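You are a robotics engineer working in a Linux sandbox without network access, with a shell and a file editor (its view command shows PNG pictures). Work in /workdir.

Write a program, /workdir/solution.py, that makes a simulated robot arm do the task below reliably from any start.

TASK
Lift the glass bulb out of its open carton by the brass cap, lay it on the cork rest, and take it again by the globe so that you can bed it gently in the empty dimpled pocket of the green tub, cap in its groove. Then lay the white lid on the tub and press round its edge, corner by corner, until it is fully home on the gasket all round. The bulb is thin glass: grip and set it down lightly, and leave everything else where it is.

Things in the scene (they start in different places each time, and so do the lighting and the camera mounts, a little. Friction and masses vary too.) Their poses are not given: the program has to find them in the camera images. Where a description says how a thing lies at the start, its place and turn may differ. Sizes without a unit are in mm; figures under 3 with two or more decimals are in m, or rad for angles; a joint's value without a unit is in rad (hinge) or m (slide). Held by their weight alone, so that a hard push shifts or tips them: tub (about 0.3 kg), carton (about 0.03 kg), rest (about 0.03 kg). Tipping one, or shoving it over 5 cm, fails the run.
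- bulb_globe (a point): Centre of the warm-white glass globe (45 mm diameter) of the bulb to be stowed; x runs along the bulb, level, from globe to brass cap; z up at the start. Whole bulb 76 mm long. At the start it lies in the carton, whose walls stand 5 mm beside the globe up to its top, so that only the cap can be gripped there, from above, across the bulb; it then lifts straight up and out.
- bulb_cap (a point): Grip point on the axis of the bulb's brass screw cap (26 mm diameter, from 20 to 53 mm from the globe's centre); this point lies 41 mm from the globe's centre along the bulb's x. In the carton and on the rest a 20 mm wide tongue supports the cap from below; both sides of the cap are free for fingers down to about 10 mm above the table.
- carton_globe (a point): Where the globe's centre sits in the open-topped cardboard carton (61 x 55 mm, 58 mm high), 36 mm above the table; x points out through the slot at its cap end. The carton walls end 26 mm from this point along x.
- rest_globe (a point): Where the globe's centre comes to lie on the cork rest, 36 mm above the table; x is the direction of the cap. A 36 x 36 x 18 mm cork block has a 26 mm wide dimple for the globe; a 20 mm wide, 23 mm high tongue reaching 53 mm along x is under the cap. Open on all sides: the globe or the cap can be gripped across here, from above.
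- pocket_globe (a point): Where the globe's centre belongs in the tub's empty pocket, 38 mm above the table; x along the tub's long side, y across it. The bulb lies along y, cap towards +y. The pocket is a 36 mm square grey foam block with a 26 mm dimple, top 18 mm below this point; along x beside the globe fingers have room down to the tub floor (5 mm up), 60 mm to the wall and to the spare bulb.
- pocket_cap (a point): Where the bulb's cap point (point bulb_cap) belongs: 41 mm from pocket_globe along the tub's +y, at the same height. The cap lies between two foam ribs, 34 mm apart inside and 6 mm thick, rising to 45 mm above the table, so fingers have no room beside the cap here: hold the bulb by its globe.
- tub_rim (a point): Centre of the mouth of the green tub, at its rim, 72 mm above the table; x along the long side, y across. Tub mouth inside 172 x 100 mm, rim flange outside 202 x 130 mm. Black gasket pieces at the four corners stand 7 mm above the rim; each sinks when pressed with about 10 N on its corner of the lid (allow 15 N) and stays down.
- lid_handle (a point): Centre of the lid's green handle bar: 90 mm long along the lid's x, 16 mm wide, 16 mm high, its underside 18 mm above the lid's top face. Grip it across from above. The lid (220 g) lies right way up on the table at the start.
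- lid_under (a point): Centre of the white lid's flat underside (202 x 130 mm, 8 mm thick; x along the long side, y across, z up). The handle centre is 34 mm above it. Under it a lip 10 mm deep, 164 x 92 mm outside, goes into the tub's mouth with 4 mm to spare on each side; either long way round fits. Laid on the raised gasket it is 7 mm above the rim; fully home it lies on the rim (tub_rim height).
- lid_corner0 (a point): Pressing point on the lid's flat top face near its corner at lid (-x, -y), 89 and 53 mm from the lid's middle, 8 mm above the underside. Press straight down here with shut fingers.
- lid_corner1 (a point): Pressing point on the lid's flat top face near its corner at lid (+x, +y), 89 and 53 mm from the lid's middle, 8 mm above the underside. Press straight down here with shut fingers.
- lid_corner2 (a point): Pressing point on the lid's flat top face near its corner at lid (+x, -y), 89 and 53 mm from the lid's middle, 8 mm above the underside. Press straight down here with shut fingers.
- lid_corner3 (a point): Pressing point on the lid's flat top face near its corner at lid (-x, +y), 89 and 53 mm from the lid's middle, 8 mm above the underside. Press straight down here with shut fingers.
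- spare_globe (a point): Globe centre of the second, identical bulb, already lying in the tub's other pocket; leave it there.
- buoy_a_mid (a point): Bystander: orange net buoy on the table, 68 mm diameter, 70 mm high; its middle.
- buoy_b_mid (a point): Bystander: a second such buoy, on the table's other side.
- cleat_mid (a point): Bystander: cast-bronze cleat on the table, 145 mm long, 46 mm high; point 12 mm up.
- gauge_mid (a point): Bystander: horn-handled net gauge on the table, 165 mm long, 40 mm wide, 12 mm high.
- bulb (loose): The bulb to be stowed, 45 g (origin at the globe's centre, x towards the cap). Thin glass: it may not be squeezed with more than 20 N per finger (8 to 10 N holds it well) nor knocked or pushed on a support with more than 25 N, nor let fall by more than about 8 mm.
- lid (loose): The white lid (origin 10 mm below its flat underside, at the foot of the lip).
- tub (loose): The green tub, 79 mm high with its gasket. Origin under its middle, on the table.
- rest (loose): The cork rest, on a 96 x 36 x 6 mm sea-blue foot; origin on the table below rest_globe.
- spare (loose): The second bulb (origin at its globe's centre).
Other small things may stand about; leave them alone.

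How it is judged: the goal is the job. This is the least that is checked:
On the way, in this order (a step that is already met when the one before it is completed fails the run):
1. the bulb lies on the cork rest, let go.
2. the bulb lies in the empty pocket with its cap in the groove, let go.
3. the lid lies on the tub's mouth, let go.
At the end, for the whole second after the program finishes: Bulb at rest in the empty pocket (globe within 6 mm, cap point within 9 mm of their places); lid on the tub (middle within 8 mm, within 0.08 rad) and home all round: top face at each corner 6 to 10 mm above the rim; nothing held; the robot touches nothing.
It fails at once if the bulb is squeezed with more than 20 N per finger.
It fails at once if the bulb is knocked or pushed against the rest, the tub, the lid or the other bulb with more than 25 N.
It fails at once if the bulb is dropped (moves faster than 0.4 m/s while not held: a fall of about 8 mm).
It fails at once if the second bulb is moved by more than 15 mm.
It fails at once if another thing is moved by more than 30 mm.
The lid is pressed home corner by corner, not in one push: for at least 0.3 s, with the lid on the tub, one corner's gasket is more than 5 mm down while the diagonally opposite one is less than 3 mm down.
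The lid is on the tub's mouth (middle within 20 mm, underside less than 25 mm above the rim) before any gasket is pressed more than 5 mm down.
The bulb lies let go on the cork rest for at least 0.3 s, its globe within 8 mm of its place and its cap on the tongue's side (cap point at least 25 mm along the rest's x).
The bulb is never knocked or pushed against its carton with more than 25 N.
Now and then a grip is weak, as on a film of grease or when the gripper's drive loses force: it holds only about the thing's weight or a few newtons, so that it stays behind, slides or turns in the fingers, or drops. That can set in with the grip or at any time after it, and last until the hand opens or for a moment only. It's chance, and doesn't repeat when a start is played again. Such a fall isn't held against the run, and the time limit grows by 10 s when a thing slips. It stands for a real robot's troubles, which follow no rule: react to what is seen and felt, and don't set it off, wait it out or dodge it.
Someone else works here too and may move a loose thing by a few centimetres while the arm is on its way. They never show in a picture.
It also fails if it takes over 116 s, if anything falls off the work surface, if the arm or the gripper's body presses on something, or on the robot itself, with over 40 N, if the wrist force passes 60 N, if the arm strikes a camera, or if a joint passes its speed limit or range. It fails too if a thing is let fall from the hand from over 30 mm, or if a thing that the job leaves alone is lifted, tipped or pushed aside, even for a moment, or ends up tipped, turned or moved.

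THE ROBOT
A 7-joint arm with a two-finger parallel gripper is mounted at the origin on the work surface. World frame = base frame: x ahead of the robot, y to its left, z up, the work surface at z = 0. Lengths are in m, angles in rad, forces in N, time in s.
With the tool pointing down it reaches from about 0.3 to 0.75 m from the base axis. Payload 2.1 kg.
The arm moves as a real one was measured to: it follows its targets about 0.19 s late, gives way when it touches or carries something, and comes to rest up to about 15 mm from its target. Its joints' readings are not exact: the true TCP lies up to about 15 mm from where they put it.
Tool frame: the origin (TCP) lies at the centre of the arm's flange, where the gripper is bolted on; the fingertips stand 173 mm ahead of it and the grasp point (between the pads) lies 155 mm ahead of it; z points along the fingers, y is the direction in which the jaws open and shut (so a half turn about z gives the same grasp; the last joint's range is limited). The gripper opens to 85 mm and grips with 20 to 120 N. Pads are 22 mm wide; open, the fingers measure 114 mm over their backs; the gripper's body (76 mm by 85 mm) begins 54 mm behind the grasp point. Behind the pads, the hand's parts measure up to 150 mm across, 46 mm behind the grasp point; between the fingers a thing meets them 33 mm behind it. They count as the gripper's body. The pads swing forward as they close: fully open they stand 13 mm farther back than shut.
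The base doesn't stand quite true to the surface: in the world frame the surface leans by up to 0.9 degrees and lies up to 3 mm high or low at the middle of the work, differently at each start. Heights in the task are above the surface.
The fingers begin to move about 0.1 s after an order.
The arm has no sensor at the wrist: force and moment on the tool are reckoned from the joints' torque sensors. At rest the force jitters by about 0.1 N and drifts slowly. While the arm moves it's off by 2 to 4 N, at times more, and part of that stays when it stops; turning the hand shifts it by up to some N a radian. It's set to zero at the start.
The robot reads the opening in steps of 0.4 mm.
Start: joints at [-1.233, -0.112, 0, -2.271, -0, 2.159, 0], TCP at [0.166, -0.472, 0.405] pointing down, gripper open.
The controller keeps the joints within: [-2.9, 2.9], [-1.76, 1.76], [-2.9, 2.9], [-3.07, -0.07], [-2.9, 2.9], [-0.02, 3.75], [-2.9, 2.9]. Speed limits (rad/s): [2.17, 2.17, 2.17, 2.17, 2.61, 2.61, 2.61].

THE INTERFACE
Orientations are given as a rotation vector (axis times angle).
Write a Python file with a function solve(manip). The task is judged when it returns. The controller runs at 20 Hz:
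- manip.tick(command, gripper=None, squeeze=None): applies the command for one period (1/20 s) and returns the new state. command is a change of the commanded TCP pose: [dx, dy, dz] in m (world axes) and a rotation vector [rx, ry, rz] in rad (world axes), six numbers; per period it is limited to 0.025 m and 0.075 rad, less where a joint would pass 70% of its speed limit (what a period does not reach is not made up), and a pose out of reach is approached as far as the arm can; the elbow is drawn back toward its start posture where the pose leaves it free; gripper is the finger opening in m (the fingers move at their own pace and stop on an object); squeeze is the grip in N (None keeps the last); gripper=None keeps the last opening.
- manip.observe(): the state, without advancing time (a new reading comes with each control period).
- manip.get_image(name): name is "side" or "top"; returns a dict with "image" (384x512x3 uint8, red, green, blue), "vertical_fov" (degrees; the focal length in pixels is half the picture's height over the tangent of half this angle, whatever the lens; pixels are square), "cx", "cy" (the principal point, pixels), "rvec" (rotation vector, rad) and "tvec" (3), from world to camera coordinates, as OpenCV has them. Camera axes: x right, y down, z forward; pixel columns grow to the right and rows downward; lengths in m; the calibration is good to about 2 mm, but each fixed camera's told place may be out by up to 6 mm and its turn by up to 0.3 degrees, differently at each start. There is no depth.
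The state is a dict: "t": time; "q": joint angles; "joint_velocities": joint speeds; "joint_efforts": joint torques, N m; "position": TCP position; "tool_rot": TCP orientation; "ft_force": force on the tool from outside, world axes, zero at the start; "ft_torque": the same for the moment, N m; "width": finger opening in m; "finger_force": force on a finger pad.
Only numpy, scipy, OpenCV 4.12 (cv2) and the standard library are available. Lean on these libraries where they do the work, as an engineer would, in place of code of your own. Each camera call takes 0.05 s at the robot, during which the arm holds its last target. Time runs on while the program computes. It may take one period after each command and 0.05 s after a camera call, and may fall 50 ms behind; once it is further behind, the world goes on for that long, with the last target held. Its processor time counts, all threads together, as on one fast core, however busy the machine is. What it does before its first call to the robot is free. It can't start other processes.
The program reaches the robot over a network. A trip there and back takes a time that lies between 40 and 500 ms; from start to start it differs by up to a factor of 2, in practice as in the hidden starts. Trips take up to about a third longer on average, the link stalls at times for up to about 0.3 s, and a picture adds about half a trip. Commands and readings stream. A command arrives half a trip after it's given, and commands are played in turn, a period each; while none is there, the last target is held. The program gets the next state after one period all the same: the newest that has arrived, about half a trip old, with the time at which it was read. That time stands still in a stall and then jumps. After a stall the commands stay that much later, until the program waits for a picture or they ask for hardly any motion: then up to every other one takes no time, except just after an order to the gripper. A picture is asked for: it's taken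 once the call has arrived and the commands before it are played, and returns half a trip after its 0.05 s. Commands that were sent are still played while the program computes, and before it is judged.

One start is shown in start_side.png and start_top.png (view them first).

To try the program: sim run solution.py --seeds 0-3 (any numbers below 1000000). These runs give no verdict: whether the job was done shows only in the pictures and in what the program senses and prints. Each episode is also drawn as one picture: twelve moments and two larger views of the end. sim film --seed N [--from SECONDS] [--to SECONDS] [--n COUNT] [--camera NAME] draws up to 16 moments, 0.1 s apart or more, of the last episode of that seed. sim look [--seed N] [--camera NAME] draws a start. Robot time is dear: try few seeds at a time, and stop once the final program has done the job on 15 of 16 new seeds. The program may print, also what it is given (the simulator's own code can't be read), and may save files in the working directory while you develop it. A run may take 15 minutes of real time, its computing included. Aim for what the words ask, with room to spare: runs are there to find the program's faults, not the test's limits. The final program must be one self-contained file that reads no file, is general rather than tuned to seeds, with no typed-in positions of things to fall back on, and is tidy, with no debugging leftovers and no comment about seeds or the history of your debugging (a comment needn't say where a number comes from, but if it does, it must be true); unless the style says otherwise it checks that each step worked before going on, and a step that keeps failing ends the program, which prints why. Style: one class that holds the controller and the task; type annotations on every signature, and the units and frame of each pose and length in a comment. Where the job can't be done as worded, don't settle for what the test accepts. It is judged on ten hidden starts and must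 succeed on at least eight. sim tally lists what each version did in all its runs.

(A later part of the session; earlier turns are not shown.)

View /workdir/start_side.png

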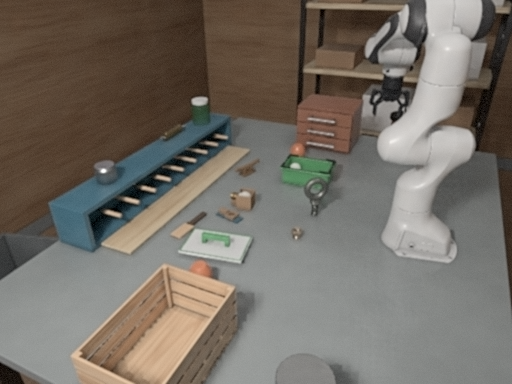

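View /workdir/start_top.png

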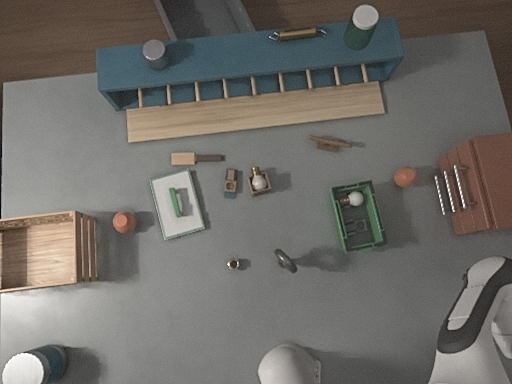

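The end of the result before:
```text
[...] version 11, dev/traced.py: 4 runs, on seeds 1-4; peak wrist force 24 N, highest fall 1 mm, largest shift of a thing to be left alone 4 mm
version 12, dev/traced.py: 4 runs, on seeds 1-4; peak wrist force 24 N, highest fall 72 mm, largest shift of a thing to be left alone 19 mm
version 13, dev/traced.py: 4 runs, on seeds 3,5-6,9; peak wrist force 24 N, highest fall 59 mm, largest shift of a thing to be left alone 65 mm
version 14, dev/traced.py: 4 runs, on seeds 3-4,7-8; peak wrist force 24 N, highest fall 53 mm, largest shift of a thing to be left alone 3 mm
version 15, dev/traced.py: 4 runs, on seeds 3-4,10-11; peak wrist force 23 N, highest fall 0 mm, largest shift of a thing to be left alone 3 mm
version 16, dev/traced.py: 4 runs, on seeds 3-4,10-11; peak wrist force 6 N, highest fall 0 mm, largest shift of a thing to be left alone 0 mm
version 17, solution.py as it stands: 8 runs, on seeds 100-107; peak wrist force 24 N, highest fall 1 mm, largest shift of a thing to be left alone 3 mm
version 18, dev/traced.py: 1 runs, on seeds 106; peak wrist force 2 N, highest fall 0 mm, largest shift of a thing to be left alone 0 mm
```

```bash
cd /workdir && sed -n 728,845p solution.py
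```

```bash
cd /workdir && sed -n 1094,1420p solution.py
```

```text
        """Start afresh on a thing, whose pose is where(estimate) give or take doubt (m, rad; own frame)."""
        slot, origin, change = SLOTS[name], where(self.estimate), np.eye(len(self.estimate))
        change[slot] = self.slope(lambda estimate: twist(np.eye(4), np.linalg.solve(origin, where(estimate))))
        self.covariance = change @ self.covariance @ change.T
        self.covariance[slot, slot] += np.diag(np.square(doubt))
        self.anchors[name], self.estimate[slot] = origin, 0

    def learn(self, error: Callable[[Array], Array], noise: Array) -> bool:
        """Kalman update towards an error of zero, unless the measurement is implausible."""
        now, slope = error(self.estimate), self.slope(error)
        spread = slope @ self.covariance @ slope.T + noise
        if now @ np.linalg.solve(spread, now) > 25:
            return False
        gain = np.linalg.solve(spread, slope @ self.covariance).T
        before = pose_aim(self.tool(self.posture))
        self.estimate = self.estimate - gain @ now
        self.covariance = self.covariance - gain @ spread @ gain.T
        shift = pose_aim(self.tool(self.posture)) - before  # the arm stays; only the name of its place changes
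        self.aim, self.trail = self.aim + shift, [aim + shift for aim in self.trail]
        return True

    def learn_fit(self, camera: str, fit: Record, where: Callable[[Array], Array]) -> bool:
        """Use a fit of something whose pose in the table frame is where(estimate)."""
        def error(estimate: Array) -> Array:
            pixels = project(self.view(camera, estimate), apply(where(estimate), fit.points))
            return fit.to_values @ (pixels.ravel() - fit.pixels)
        return self.learn(error, fit.noise)

    # ------------------------------------------------------------ seeing
    def take_pictures(self) -> None:
        """Take both pictures; the arm should be still."""
        for name in ("top", "side"):
            asked = self.state["t"]
            shot = self.manip.get_image(name)
            self.state = self.manip.observe()
            if name == "side":  # a picture takes a period and one and a half trips; the arm itself adds a little
                self.delay = min(self.delay, round((self.state["t"] - asked - PERIOD) / 1.5 / PERIOD + 3.3))
            image = np.asarray(shot["image"])
            if name not in self.pictures:
                self.anchors[name] = np.linalg.inv(pose(shot["tvec"], shot["rvec"]))
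                self.pictures[name] = Record(
                    name=name, image=image, first=image, plate=image.copy(), centre=np.array([shot["cx"], shot["cy"]]),
                    focal=len(image) / 2 / np.tan(np.radians(shot["vertical_fov"]) / 2))
                self.pictures[name].tone = table_tone(self.view(name))
            self.pictures[name].image, self.pictures[name].q = image, np.array(self.state["q"])
        # The robot goes on drawing its elbow back while no commands come.
        moves = jacobian(link_frames(self.posture))
        self.posture += (np.eye(7) - np.linalg.pinv(moves) @ moves) @ (self.state["q"] - self.posture)

    def arm_pixels(self, view: Record, q: Array) -> Array:
        """The pixels that the arm covers at these joint readings."""
        covered = np.zeros(view.image.shape[:2], np.uint8)
        frames = np.linalg.inv(self.table()) @ link_frames(q + self.estimate[JOINTS])
        for link, start, end, radius in ARM_HULL:
            points = apply(frames[link], np.linspace(start, end, 8))
            for pixel, seen in zip(project(view, points), apply(view.frame, points)):
                size = view.focal * radius * np.linalg.norm(seen) / seen[2] ** 2 + 2
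                cv2.circle(covered, np.rint(pixel).astype(int).tolist(), int(size), 1, -1)
        return (covered > 0) | silhouette(view, model(hand_faces(self.state["width"])), frames[-1])

    def free_pixels(self, view: Record, name: str) -> Array:
        """The pixels in which neither the arm nor another thing can hide this one."""
        def distance(thing: str) -> float:
            middle = apply(self.where(thing, view.q), MODELS[thing].points).mean(0)
            return float(np.linalg.norm(apply(view.frame, middle)))

        def hides(other: str) -> bool:
            if self.held in (name, other):
                return name != self.held
            if name == "bulb":
                return view.name == "side" and other in ("carton", "tub")
            return name in ("rest", "tub") if other == "bulb" else distance(other) < distance(name)

        hidden = self.arm_pixels(view, view.q)
        for other in MODELS:
            if other != name and other in self.anchors and hides(other):
                hidden |= silhouette(view, MODELS[other], self.where(other, view.q))
        return ~hidden

    def sight(self, name: str, camera: str, reach: int, tilts: Sequence[Sequence[float]] = ()) -> Optional[Record]:
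        """Fit a thing within reach px of where it should be; None if the camera sees too little of it.

        Its tilt is fitted too if there are tilts (rotation vectors, own frame) to start from.
        """
        view = self.view(camera)
        where, free = self.where(name, view.q), self.free_pixels(view, name)
        own = silhouette(view, MODELS[name], where)
        if (own & free).sum() < max(0.15 * own.sum(), 100):
            return None
        poses, turns = [where @ pose(turn=tilt) for tilt in tilts], np.eye(3)[0 if tilts else 2:]
        if name == "bulb":  # it is too small and round to show a turn towards the camera
            turns = (view.frame @ where)[2:3, :3]
        fit = locate(view, MODELS[name], poses or [where], turns, reach, free, name == self.held)
        fit.moved = np.linalg.norm(project(view, fit.pose[:3, 3]) - project(view, where[:3, 3]))  # px
        fit.shown = (own & free).sum() / own.sum()
        return fit if fit.explained > 0.55 else None

    def measure(self, name: str, camera: str, reach: int, tilts: Sequence[Sequence[float]] = ()) -> bool:
        """Improve the estimate of a thing from one picture, if it shows there."""
        fit, q = self.sight(name, camera, reach, tilts), self.pictures[camera].q
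        return fit is not None and self.learn_fit(camera, fit, lambda estimate: self.where(name, q, estimate))

    def measure_arm(self) -> None:
        """Improve the estimate from the wrist's disc, seen from above, and the empty hand, seen from the side."""
        top = self.view("top")
        wrist = np.r_[top.q[:6], 0]
        edge = apply(self.tool(wrist), WRIST_DISC)
        shift = find_disc(top, edge, 14)
        if shift is not None:
            middle = project(top, edge).mean(0) + shift
            self.learn(lambda estimate: project(self.view("top", estimate), apply(
                self.tool(wrist, estimate), WRIST_DISC)).mean(0) - middle, 0.2 ** 2 * np.eye(2))
        if self.held:
            return
        side = self.view("side")
        tool, hand = self.tool(side.q), model(hand_faces(self.state["width"]))
        fit = locate(side, hand, [tool], (side.frame @ tool)[2:3, :3], 6, np.ones(side.image.shape[:2]), True)
        fit.noise += np.diag([0.1, 0.1, 4])  # the links are only sketched, which spoils the turn most
```

```text
    def find_bulb(self, near: Optional[Array] = None) -> None:
        """Step aside, find the bulb, close to a pose if one is given, and see what it lies on."""
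        self.step_aside(*(EVERYTHING if near is None else (near[:3, 3], 0.08)))
        if near is None:
            self.anchors.pop("bulb", None)
            self.find("tub", self.where("tub"))
        where = self.spot("bulb", near, height=SEATS["rest"][2])
        boxed = np.linalg.solve(self.seat("carton"), where)  # its pose in the frame of its seat in the carton
        if np.hypot(*boxed[:2, 3]) < 0.02 and abs(heading(boxed)) < 0.5:  # there it shows best together with the carton
            self.find("carton", self.where("carton"))
            self.anchor("bulb", lambda estimate: self.seat("carton", estimate), np.zeros(6))
            self.bulb_seat = "carton"
            return
        self.anchor("bulb", lambda _: where, UPRIGHT)
        self.measure("bulb", "top", 3)
        offsets = {name: np.linalg.solve(self.seat(name), self.where("bulb")) for name in SEATS}  # seats' frames
        nearest = min(SEATS, key=lambda name: np.hypot(*offsets[name][:2, 3]))
        distance, turn = np.hypot(*offsets[nearest][:2, 3]), heading(offsets[nearest])  # m, rad
        self.say(f"the bulb lies {1000 * distance:.0f} mm and {turn:+.2f} rad from its seat on the {nearest}")
        self.bulb_seat = nearest if distance < 0.007 and abs(turn) < (0.19 if nearest == "tub" else 0.28) else None
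        if self.bulb_seat:
            self.anchor("bulb", lambda estimate: self.seat(nearest, estimate), (0.002, 0.002, 0, 0, 0, 0.01))
            self.measure("bulb", "top", 3)
        else:
            globe = apply(np.linalg.inv(self.where("tub")), where[:3, 3])  # m, tub frame
            if np.any(np.abs(globe[:2]) > TUB_MOUTH) and distance > 0.012:  # then it lies on the table, cap down
                where = self.spot("bulb", where, 0.01, BY_GLOBE.size / 2) @ pose(turn=(0, 0.2, 0))
            self.anchor("bulb", lambda _: where, (0.01, 0.01, 0.008, 0, 0.1, 0.2))
            if not self.measure("bulb", "top", 3):
                raise RuntimeError("what looks most like the bulb does not fit its shape")
            self.measure("bulb", "side", 4)
        if near is None and np.hypot(*offsets["rest"][:2, 3]) > 0.05:
            self.find("rest", self.where("rest"))

    def grip_bulb(self) -> None:
        """Close the fingers on the bulb.

        Even the least squeeze would break the glass, so the force is set through the opening, in steps
        that stay harmless if the drive is weak for a while and then recovers.
        """
        along, size = self.grip.along, self.grip.size  # m
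        self.set_fingers(size + 0.0007)
        while (force := self.state["finger_force"]) < BULB_FORCE - 2:
            step = min(0.0005, (BULB_FORCE - force) / PAD_STIFFNESS)  # m
            self.set_fingers(self.opening - step)
            gained = self.state["finger_force"] - force  # N
            if self.state["width"] > self.opening + 0.0007 or force > 1 and gained < 0.15 * step * PAD_STIFFNESS:
                raise RuntimeError(f"the grip on the bulb stays weak, at {force + gained:.1f} N")
            if self.opening < size - 0.004:
                raise RuntimeError("the bulb is not between the pads")
        q = np.array(self.state["q"])

        def in_hand(estimate: Array) -> Array:
            """The bulb's pose in the tool frame: the pads centre it and lay a cap square, but leave its droop."""
            bulb = np.linalg.solve(self.tool(q, estimate), self.where("bulb", q, estimate))
            x, y, z = bulb[:3, 0] * (1, along == 0, 1)
            turn = Rotation.from_euler("XZY", (np.pi, np.arctan2(-y, x), np.arctan2(z, np.hypot(x, y))))
            return pose(apply(bulb, (along, 0, 0)) * (1, 0, 1), turn.as_rotvec()) @ pose((-along, 0, 0))

        self.anchor("bulb", in_hand, np.zeros(6))
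        self.held, self.bulb_seat = "bulb", None

    def choose_grip(self, bound_for: str) -> tuple[Record, Array]:
        """The grip and the aim for the bulb: by the cap in the carton, by the globe elsewhere if there is room."""
        bulb, seat = self.seat("carton") if self.bulb_seat == "carton" else self.where("bulb"), self.seat(bound_for)
        boxed = np.linalg.norm((bulb - self.seat("carton"))[:2, 3]) < 0.012
        flip = min((0, np.pi), key=lambda turn: max(abs(off_radial(bulb[:3, 3], heading(bulb) + turn)),
                                                    abs(off_radial(seat[:3, 3], heading(seat) + turn))))
        bearer, choices = "carton" if boxed else self.bulb_seat, []
        for grip in [BY_CAP] if boxed else [BY_GLOBE] if self.bulb_seat else [BY_GLOBE, BY_CAP]:
            point = apply(bulb, (grip.along, 0, 0))  # m, table frame
            point[2] = max(point[2], grip.size / 2, 0.018)  # keeps the fingertips off the table
            skews = (0, 0.25, -0.25, 0.5, -0.5) if grip is BY_GLOBE and not self.bulb_seat else (0,)
            room, aim = self.roomiest(point, heading(bulb) + flip, grip.opening, bearer, skews)
            choices.append((min(room, 0.004), grip, aim))
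        room, grip, aim = max(choices, key=itemgetter(0))
        if room < 0.001 and not self.bulb_seat:
            raise RuntimeError("there is no room for the fingers beside the bulb")
        return grip, aim

    def pick_bulb(self, bound_for: str) -> None:
        """Lift the bulb from wherever it lies."""
        self.opening = self.choose_grip(bound_for)[0].opening
        self.approach("carton" if self.bulb_seat == "carton" else "bulb",
                      lambda: at_height(self.choose_grip(bound_for)[1], HOVER["bulb"]))
        self.grip, aim = self.choose_grip(bound_for)
        self.opening = self.grip.opening
        self.descend(aim)
        boxed = self.bulb_seat == "carton"
        if boxed:
            self.anchor("bulb", lambda estimate: self.seat("carton", estimate), np.zeros(6))
        self.grip_bulb()
        self.move(at_height(self.aim, OVER_CARTON if boxed else CARRY), 0.16)

    def check_held_bulb(self) -> None:
        """See in the side picture whether a weak grip has let the bulb droop or slide between the pads."""
        side, was = self.view("side"), self.local("bulb")
        tool, heavy_side = self.tool(side.q), np.sign(apply(was, (0.015, 0, 0))[0])
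        # Droops (rad) and slides (m) to try, and the poses in the tool frame that they lead to.
        slips = [(0.0, 0.0)] + [(droop, slide) for droop in np.arange(0, 1.9, 0.2) for slide in (0, 0.005, 0.01)]
        poses = [pose((0, 0, PINCH + slide), (0, -heavy_side * droop, 0)) @ pose((0, 0, -PINCH)) @ was
                 for droop, slide in slips]
        free = ~silhouette(side, model(hand_faces(self.state["width"])), tool)
        evidence = bulb_evidence(side, [tool @ where for where in poses], free)
        best = int(evidence.argmax())
        if evidence[best] > evidence[0] + 12:
            self.say(f"the bulb has drooped by {slips[best][0]:.1f} rad and slid by {1000 * slips[best][1]:.0f} mm")
            self.anchor("bulb", lambda _: poses[best], np.zeros(6))

    def bulb_turn(self) -> tuple[float, float]:
        """The held bulb's yaw (rad) from the upright hand's, and its droop (rad, cap below globe)."""
        bulb = self.local("bulb")
        return float(np.arctan2(-bulb[0, 1], -bulb[1, 1])), float(np.arctan2(bulb[2, 0], -bulb[2, 2]))

    def laying_path(self, name: str, opening: float) -> list[Array]:
        """Aims that put the held bulb's lower end on its seat and swing it level about that end."""
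        seat, (skew, droop) = self.seat(name), self.bulb_turn()
        end = np.array([CAP_END if droop > 0 else 0, 0, 0])  # m, bulb frame
        to_pinch = apply(np.linalg.inv(self.local("bulb")), (0, 0, PINCH)) - end  # m, bulb frame
        points = [apply(seat @ pose(end, (0, angle, 0)), to_pinch)
                  for angle in np.linspace(droop, 0, 1 + int(abs(droop) / 0.15))[:-1].tolist() + [0]]  # m, table frame
        yaw = heading(seat) - skew
        lean = 0.0 if name == "tub" else self.roomiest(points[-1], yaw, opening, name)[1][3]
        return [aim_at(point, yaw, lean) for point in points]

    def lay_bulb(self, name: str) -> None:
        """Lay the held bulb on the rest or in the tub's pocket, let go, and check that it lies there."""
        opening = self.grip.size + 0.011  # m, once it is let go
        self.approach(name, lambda: at_height(self.laying_path(name, opening)[-1], HOVER[name]))
        self.check_held_bulb()
        *swing, goal = self.laying_path(name, opening)
        self.move(at_height((swing or [goal])[0], self.aim[2]))
        if len(swing) > 1 and self.grip is BY_CAP:
            # With the globe in the dimple, ease the grip: turning the bulb in a firm one would drag the rest along.
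            self.move(swing[0], 0.08)
            self.set_fingers(self.opening + max(0.0, self.state["finger_force"] - 2.0) / PAD_STIFFNESS)
        for aim in swing:
            if aim[2] > goal[2] + 0.014:
                self.move(aim, 0.06)
        self.lower(goal, 3.0)
        self.let_go(opening)
        self.find_bulb(self.seat(name))
        if self.bulb_seat != name:
            raise RuntimeError(f"the bulb does not lie properly on the {name}")

    def bring_bulb(self, name: str, again: bool) -> None:
        """Bring the bulb from wherever it is to the rest or the tub."""
        if again and not self.held:
            self.find_bulb()
        while self.bulb_seat != name:
            if not self.held:
                self.pick_bulb(name)
            # The pocket only has room for a square grip on the globe; any other is changed on the rest.
            square = abs(wrap(self.bulb_turn()[0], np.pi)) < 0.2 and self.grip is BY_GLOBE
            self.lay_bulb(name if square else "rest")

    # ------------------------------------------------------------ the lid
    def find_lid(self, near: Optional[Array] = None) -> None:
        """Step aside and find the lid, close to a pose if one is given, however it lies."""
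        self.step_aside(*(EVERYTHING if near is None else (near[:3, 3], 0.15)))
        where = self.spot("lid", near)
        if np.linalg.norm((where - self.where("tub"))[:2, 3]) < 0.1:
            where = self.spot("lid", where, 0.04, LID_RAISED)
        self.anchor("lid", lambda _: where, UPRIGHT)
        self.measure("lid", "top", 3)
        # Only the side camera shows its height and tilt.
        leanings = [(x, y, 0) for x in (0, -0.2, 0.2, -0.4, 0.4) for y in (0, -0.22, 0.22)]  # rad, lid frame
        fits = [self.sight("lid", "side", 14, tilts) for tilts in (leanings[:1], leanings)]
        fit = max(filter(None, fits), key=lambda fit: fit.explained, default=None)
        if fit and fit.explained > 0.8:
            self.anchor("lid", lambda _: fit.pose, (0.03, 0.03, 0.03, 0.1, 0.1, 0.1))
            self.measure("lid", "side", 1, leanings[:1])
        else:
            self.anchor("lid", lambda estimate: self.local("lid", estimate), (0.002, 0.002, 0.005, 0, 0, 0.02))
        if not self.measure("lid", "top", 12):
            raise RuntimeError("what looks most like the lid does not fit its shape")

    def lid_on_mouth(self) -> bool:
        """Whether the lid lies so squarely on the tub that its lip can be in the mouth."""
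        lid = np.linalg.solve(self.where("tub"), self.where("lid"))  # its pose in the tub's frame
        turn = wrap(heading(lid), np.pi)
        self.say(f"the lid lies at {np.round(1000 * lid[:3, 3], 1)} mm and {turn:+.3f} rad in the tub's frame")
        return bool(np.all(np.abs(lid[:3, 3] - (0, 0, LID_RAISED)) < (0.005, 0.005, 0.009)) and abs(turn) < 0.06)

    def lid_aim(self) -> Array:
        """The aim for gripping the handle, the way round that needs the least turn to the tub."""
        lid = self.where("lid")
        flip = 0 if abs(wrap(heading(lid) - wrap(heading(self.where("tub")), np.pi))) < np.pi / 2 else np.pi
        return pose_aim(lid @ aim_pose(np.array([0, 0, HANDLE_GRIP, 0, 0, flip])))

    def pick_lid(self) -> None:
        """Lift the lid by its handle."""
        self.opening = 0.05  # m
        self.approach("lid", lambda: self.lid_aim() + (0, 0, 0.055, 0, 0, 0))  # m above the grip
        self.descend(self.lid_aim())
        self.squeeze = LID_SQUEEZE
        self.set_fingers(0.0)
        if abs(self.state["width"] - 0.016) > 0.004 or self.state["finger_force"] < LID_SQUEEZE / 2:
            raise RuntimeError(f"the fingers shut to {1000 * self.state['width']:.0f} mm with "
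                               f"{self.state['finger_force']:.0f} N, which is no safe grip on the lid's handle")
        q = np.array(self.state["q"])

        def in_hand(estimate: Array) -> Array:
            """The lid's pose in the tool frame: the pads centre the handle and lay it square."""
            lid = np.linalg.solve(self.tool(q, estimate), self.where("lid", q, estimate))
            return pose(lid[:3, 3] * (1, 0, 1), (np.pi, 0, 0))

        self.anchor("lid", in_hand, (0.002, 0.0005, 0.004, 0.005, 0.03, 0.005))
        self.held, self.jammed = "lid", False
        self.move(at_height(self.aim, max(CARRY, self.aim[2] + 0.035)), 0.2)

    def lid_on_tub(self) -> Array:
        """The aim at which the held lid lies on the raised gasket."""
        tub = self.where("tub")
        lid = level(*tub[:2, 3], LID_RAISED, wrap(heading(tub), np.pi))  # table frame
        return pose_aim(lid @ np.linalg.inv(self.local("lid")))

    def lay_lid(self) -> None:
        """Lay the held lid on the tub, let go, and check that it lies on the mouth."""
        self.approach("tub", lambda: at_height(self.lid_on_tub(), HOVER["lid"]))
        if not self.measure("lid", "side", 8, [(0, 0, 0)]):
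            self.say("the lid seems to have shifted in the fingers")
            self.anchor("lid", lambda estimate: self.local("lid", estimate), (0.01, 0, 0.01, 0, 0.15, 0))
            self.measure("lid", "side", 8, [(0, pitch, 0) for pitch in (0, -0.15, 0.15)])
        self.measure("lid", "top", 3)
        goal = self.lid_on_tub()
        self.move(at_height(goal, self.aim[2]))
        self.lower(goal, 4.0)
        self.let_go(0.04)
        self.step_aside(self.where("tub")[:3, 3] + (0, 0, LID_RAISED), 0.12)
        if not (self.measure("lid", "top", 4) and self.lid_on_mouth()):
            raise RuntimeError("the lid does not lie on the tub's mouth")

    def press_corner(self, corner: Sequence[float]) -> float:
        """Press a corner (m, tub frame) with the shut fingers. Gives its height (m) above home while pressed."""
        home = aim_at(apply(self.where("tub"), (*corner, LID_HOME_TOP + FINGERTIP - PINCH)), self.aim[5])
        above = at_height(home, home[2] + 0.019)  # m; clear of a corner that has see-sawed up
        if self.aim[2] > above[2] + 0.01:
            self.move(at_height(home, self.aim[2]))
        self.move(above)
        for share in np.linspace(0, 1, 17)[1:]:
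            self.push = PRESS_FORCE * max(0.0, 1.6 * share - 0.6)
            self.tick(above + share * (home - above), UNTRIMMED)
        self.wait(0.35 + self.delay * PERIOD, UNTRIMMED)
        height = self.reached()[2] - home[2]
        for share in np.linspace(0, 1, 9)[1:]:
            self.push = PRESS_FORCE * max(0.0, 1 - 2 * share)
            self.tick(home + share * (above - home), UNTRIMMED)
        return float(height)

    def press_lid(self) -> None:
        """Press round the lid, corner by corner, until another round sinks it no further, and check that it is home."""
        self.opening, heights = 0.0, []  # m; m above home
        for corner in CORNERS * ATTEMPTS:
            heights.append(self.press_corner(corner))
            latest = np.array(heights[-4:])
            home = len(heights) >= 4 and latest.max() < 0.005 and np.ptp(latest) < 0.0045  # a raised gasket adds 7 mm
            still = len(heights) >= 8 and np.max(heights[-8:-4] - latest) < 0.002
            if still or home and self.state["t"] > LATE:
                break
        self.say(f"pressed in turn, the corners were {np.round(1000 * np.array(heights), 1)} mm above home")
        self.move(at_height(self.aim, CARRY), 0.25)
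        self.jammed = not home
        if self.jammed:
            raise RuntimeError("the lid does not go home")

    def close_tub(self, again: bool) -> None:
        """Bring the lid from wherever it is onto the tub, and press it home."""
        if again and not self.held:
            self.find_lid()
        if not again or self.held or self.jammed or not self.lid_on_mouth():
            if not self.held:
                self.pick_lid()
            if again:
                self.find_again("tub")
            self.lay_lid()
        self.press_lid()

    # ------------------------------------------------------------ the job
    def survey(self, again: bool) -> None:
        """Find everything, and take a first look at the hand on the way to the carton."""
        if again:
            self.step_aside(*EVERYTHING)
        else:
            self.take_pictures()
        names = ("tub", "lid", "carton", "rest")
        for name in names:
            self.find(name)
        for name in names:
            self.measure(name, "side", 6)
        self.anchor("bulb", lambda estimate: self.seat("carton", estimate), np.zeros(6))
        self.opening = 0.06  # m
        carton = self.where("carton")[:3, 3]  # m, table frame
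        bearing = np.arctan2(carton[1], carton[0]) - 0.3  # rad about the base, a little short of the carton
        self.move(aim_at((SWING * np.cos(bearing), SWING * np.sin(bearing), CARRY), -1.0))
        self.look()

    def back_off(self) -> None:
        """After a mishap: open the fingers unless they still hold something, and rise."""
        self.push, self.trim = 0.0, np.zeros(6)
        if not self.held or self.slack > 3:
            self.let_go(np.clip(self.state["width"] + 0.012, 0.035, 0.085))
        self.move(at_height(self.aim, max(self.aim[2], CARRY)), 0.2)

    def run(self) -> None:
        """Do the job's steps in turn, each until it works or has failed too often."""
        steps = {"finding the things": self.survey,
                 "laying the bulb on the rest": partial(self.bring_bulb, "rest"),
                 "bedding the bulb in the tub": partial(self.bring_bulb, "tub"),
                 "closing the tub": self.close_tub}
        for title, step in steps.items():
            for attempt in range(ATTEMPTS):
                try:
                    if attempt:
                        self.back_off()
                    step(attempt > 0)
                    break
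                except RuntimeError as error:
                    self.say(error)
            else:
                self.say(f"giving up: {title} failed {ATTEMPTS} times, lastly for the reason above")
                return
        self.say("done")


def solve(manip: Any) -> None:
    BulbPacker(manip).run()
```

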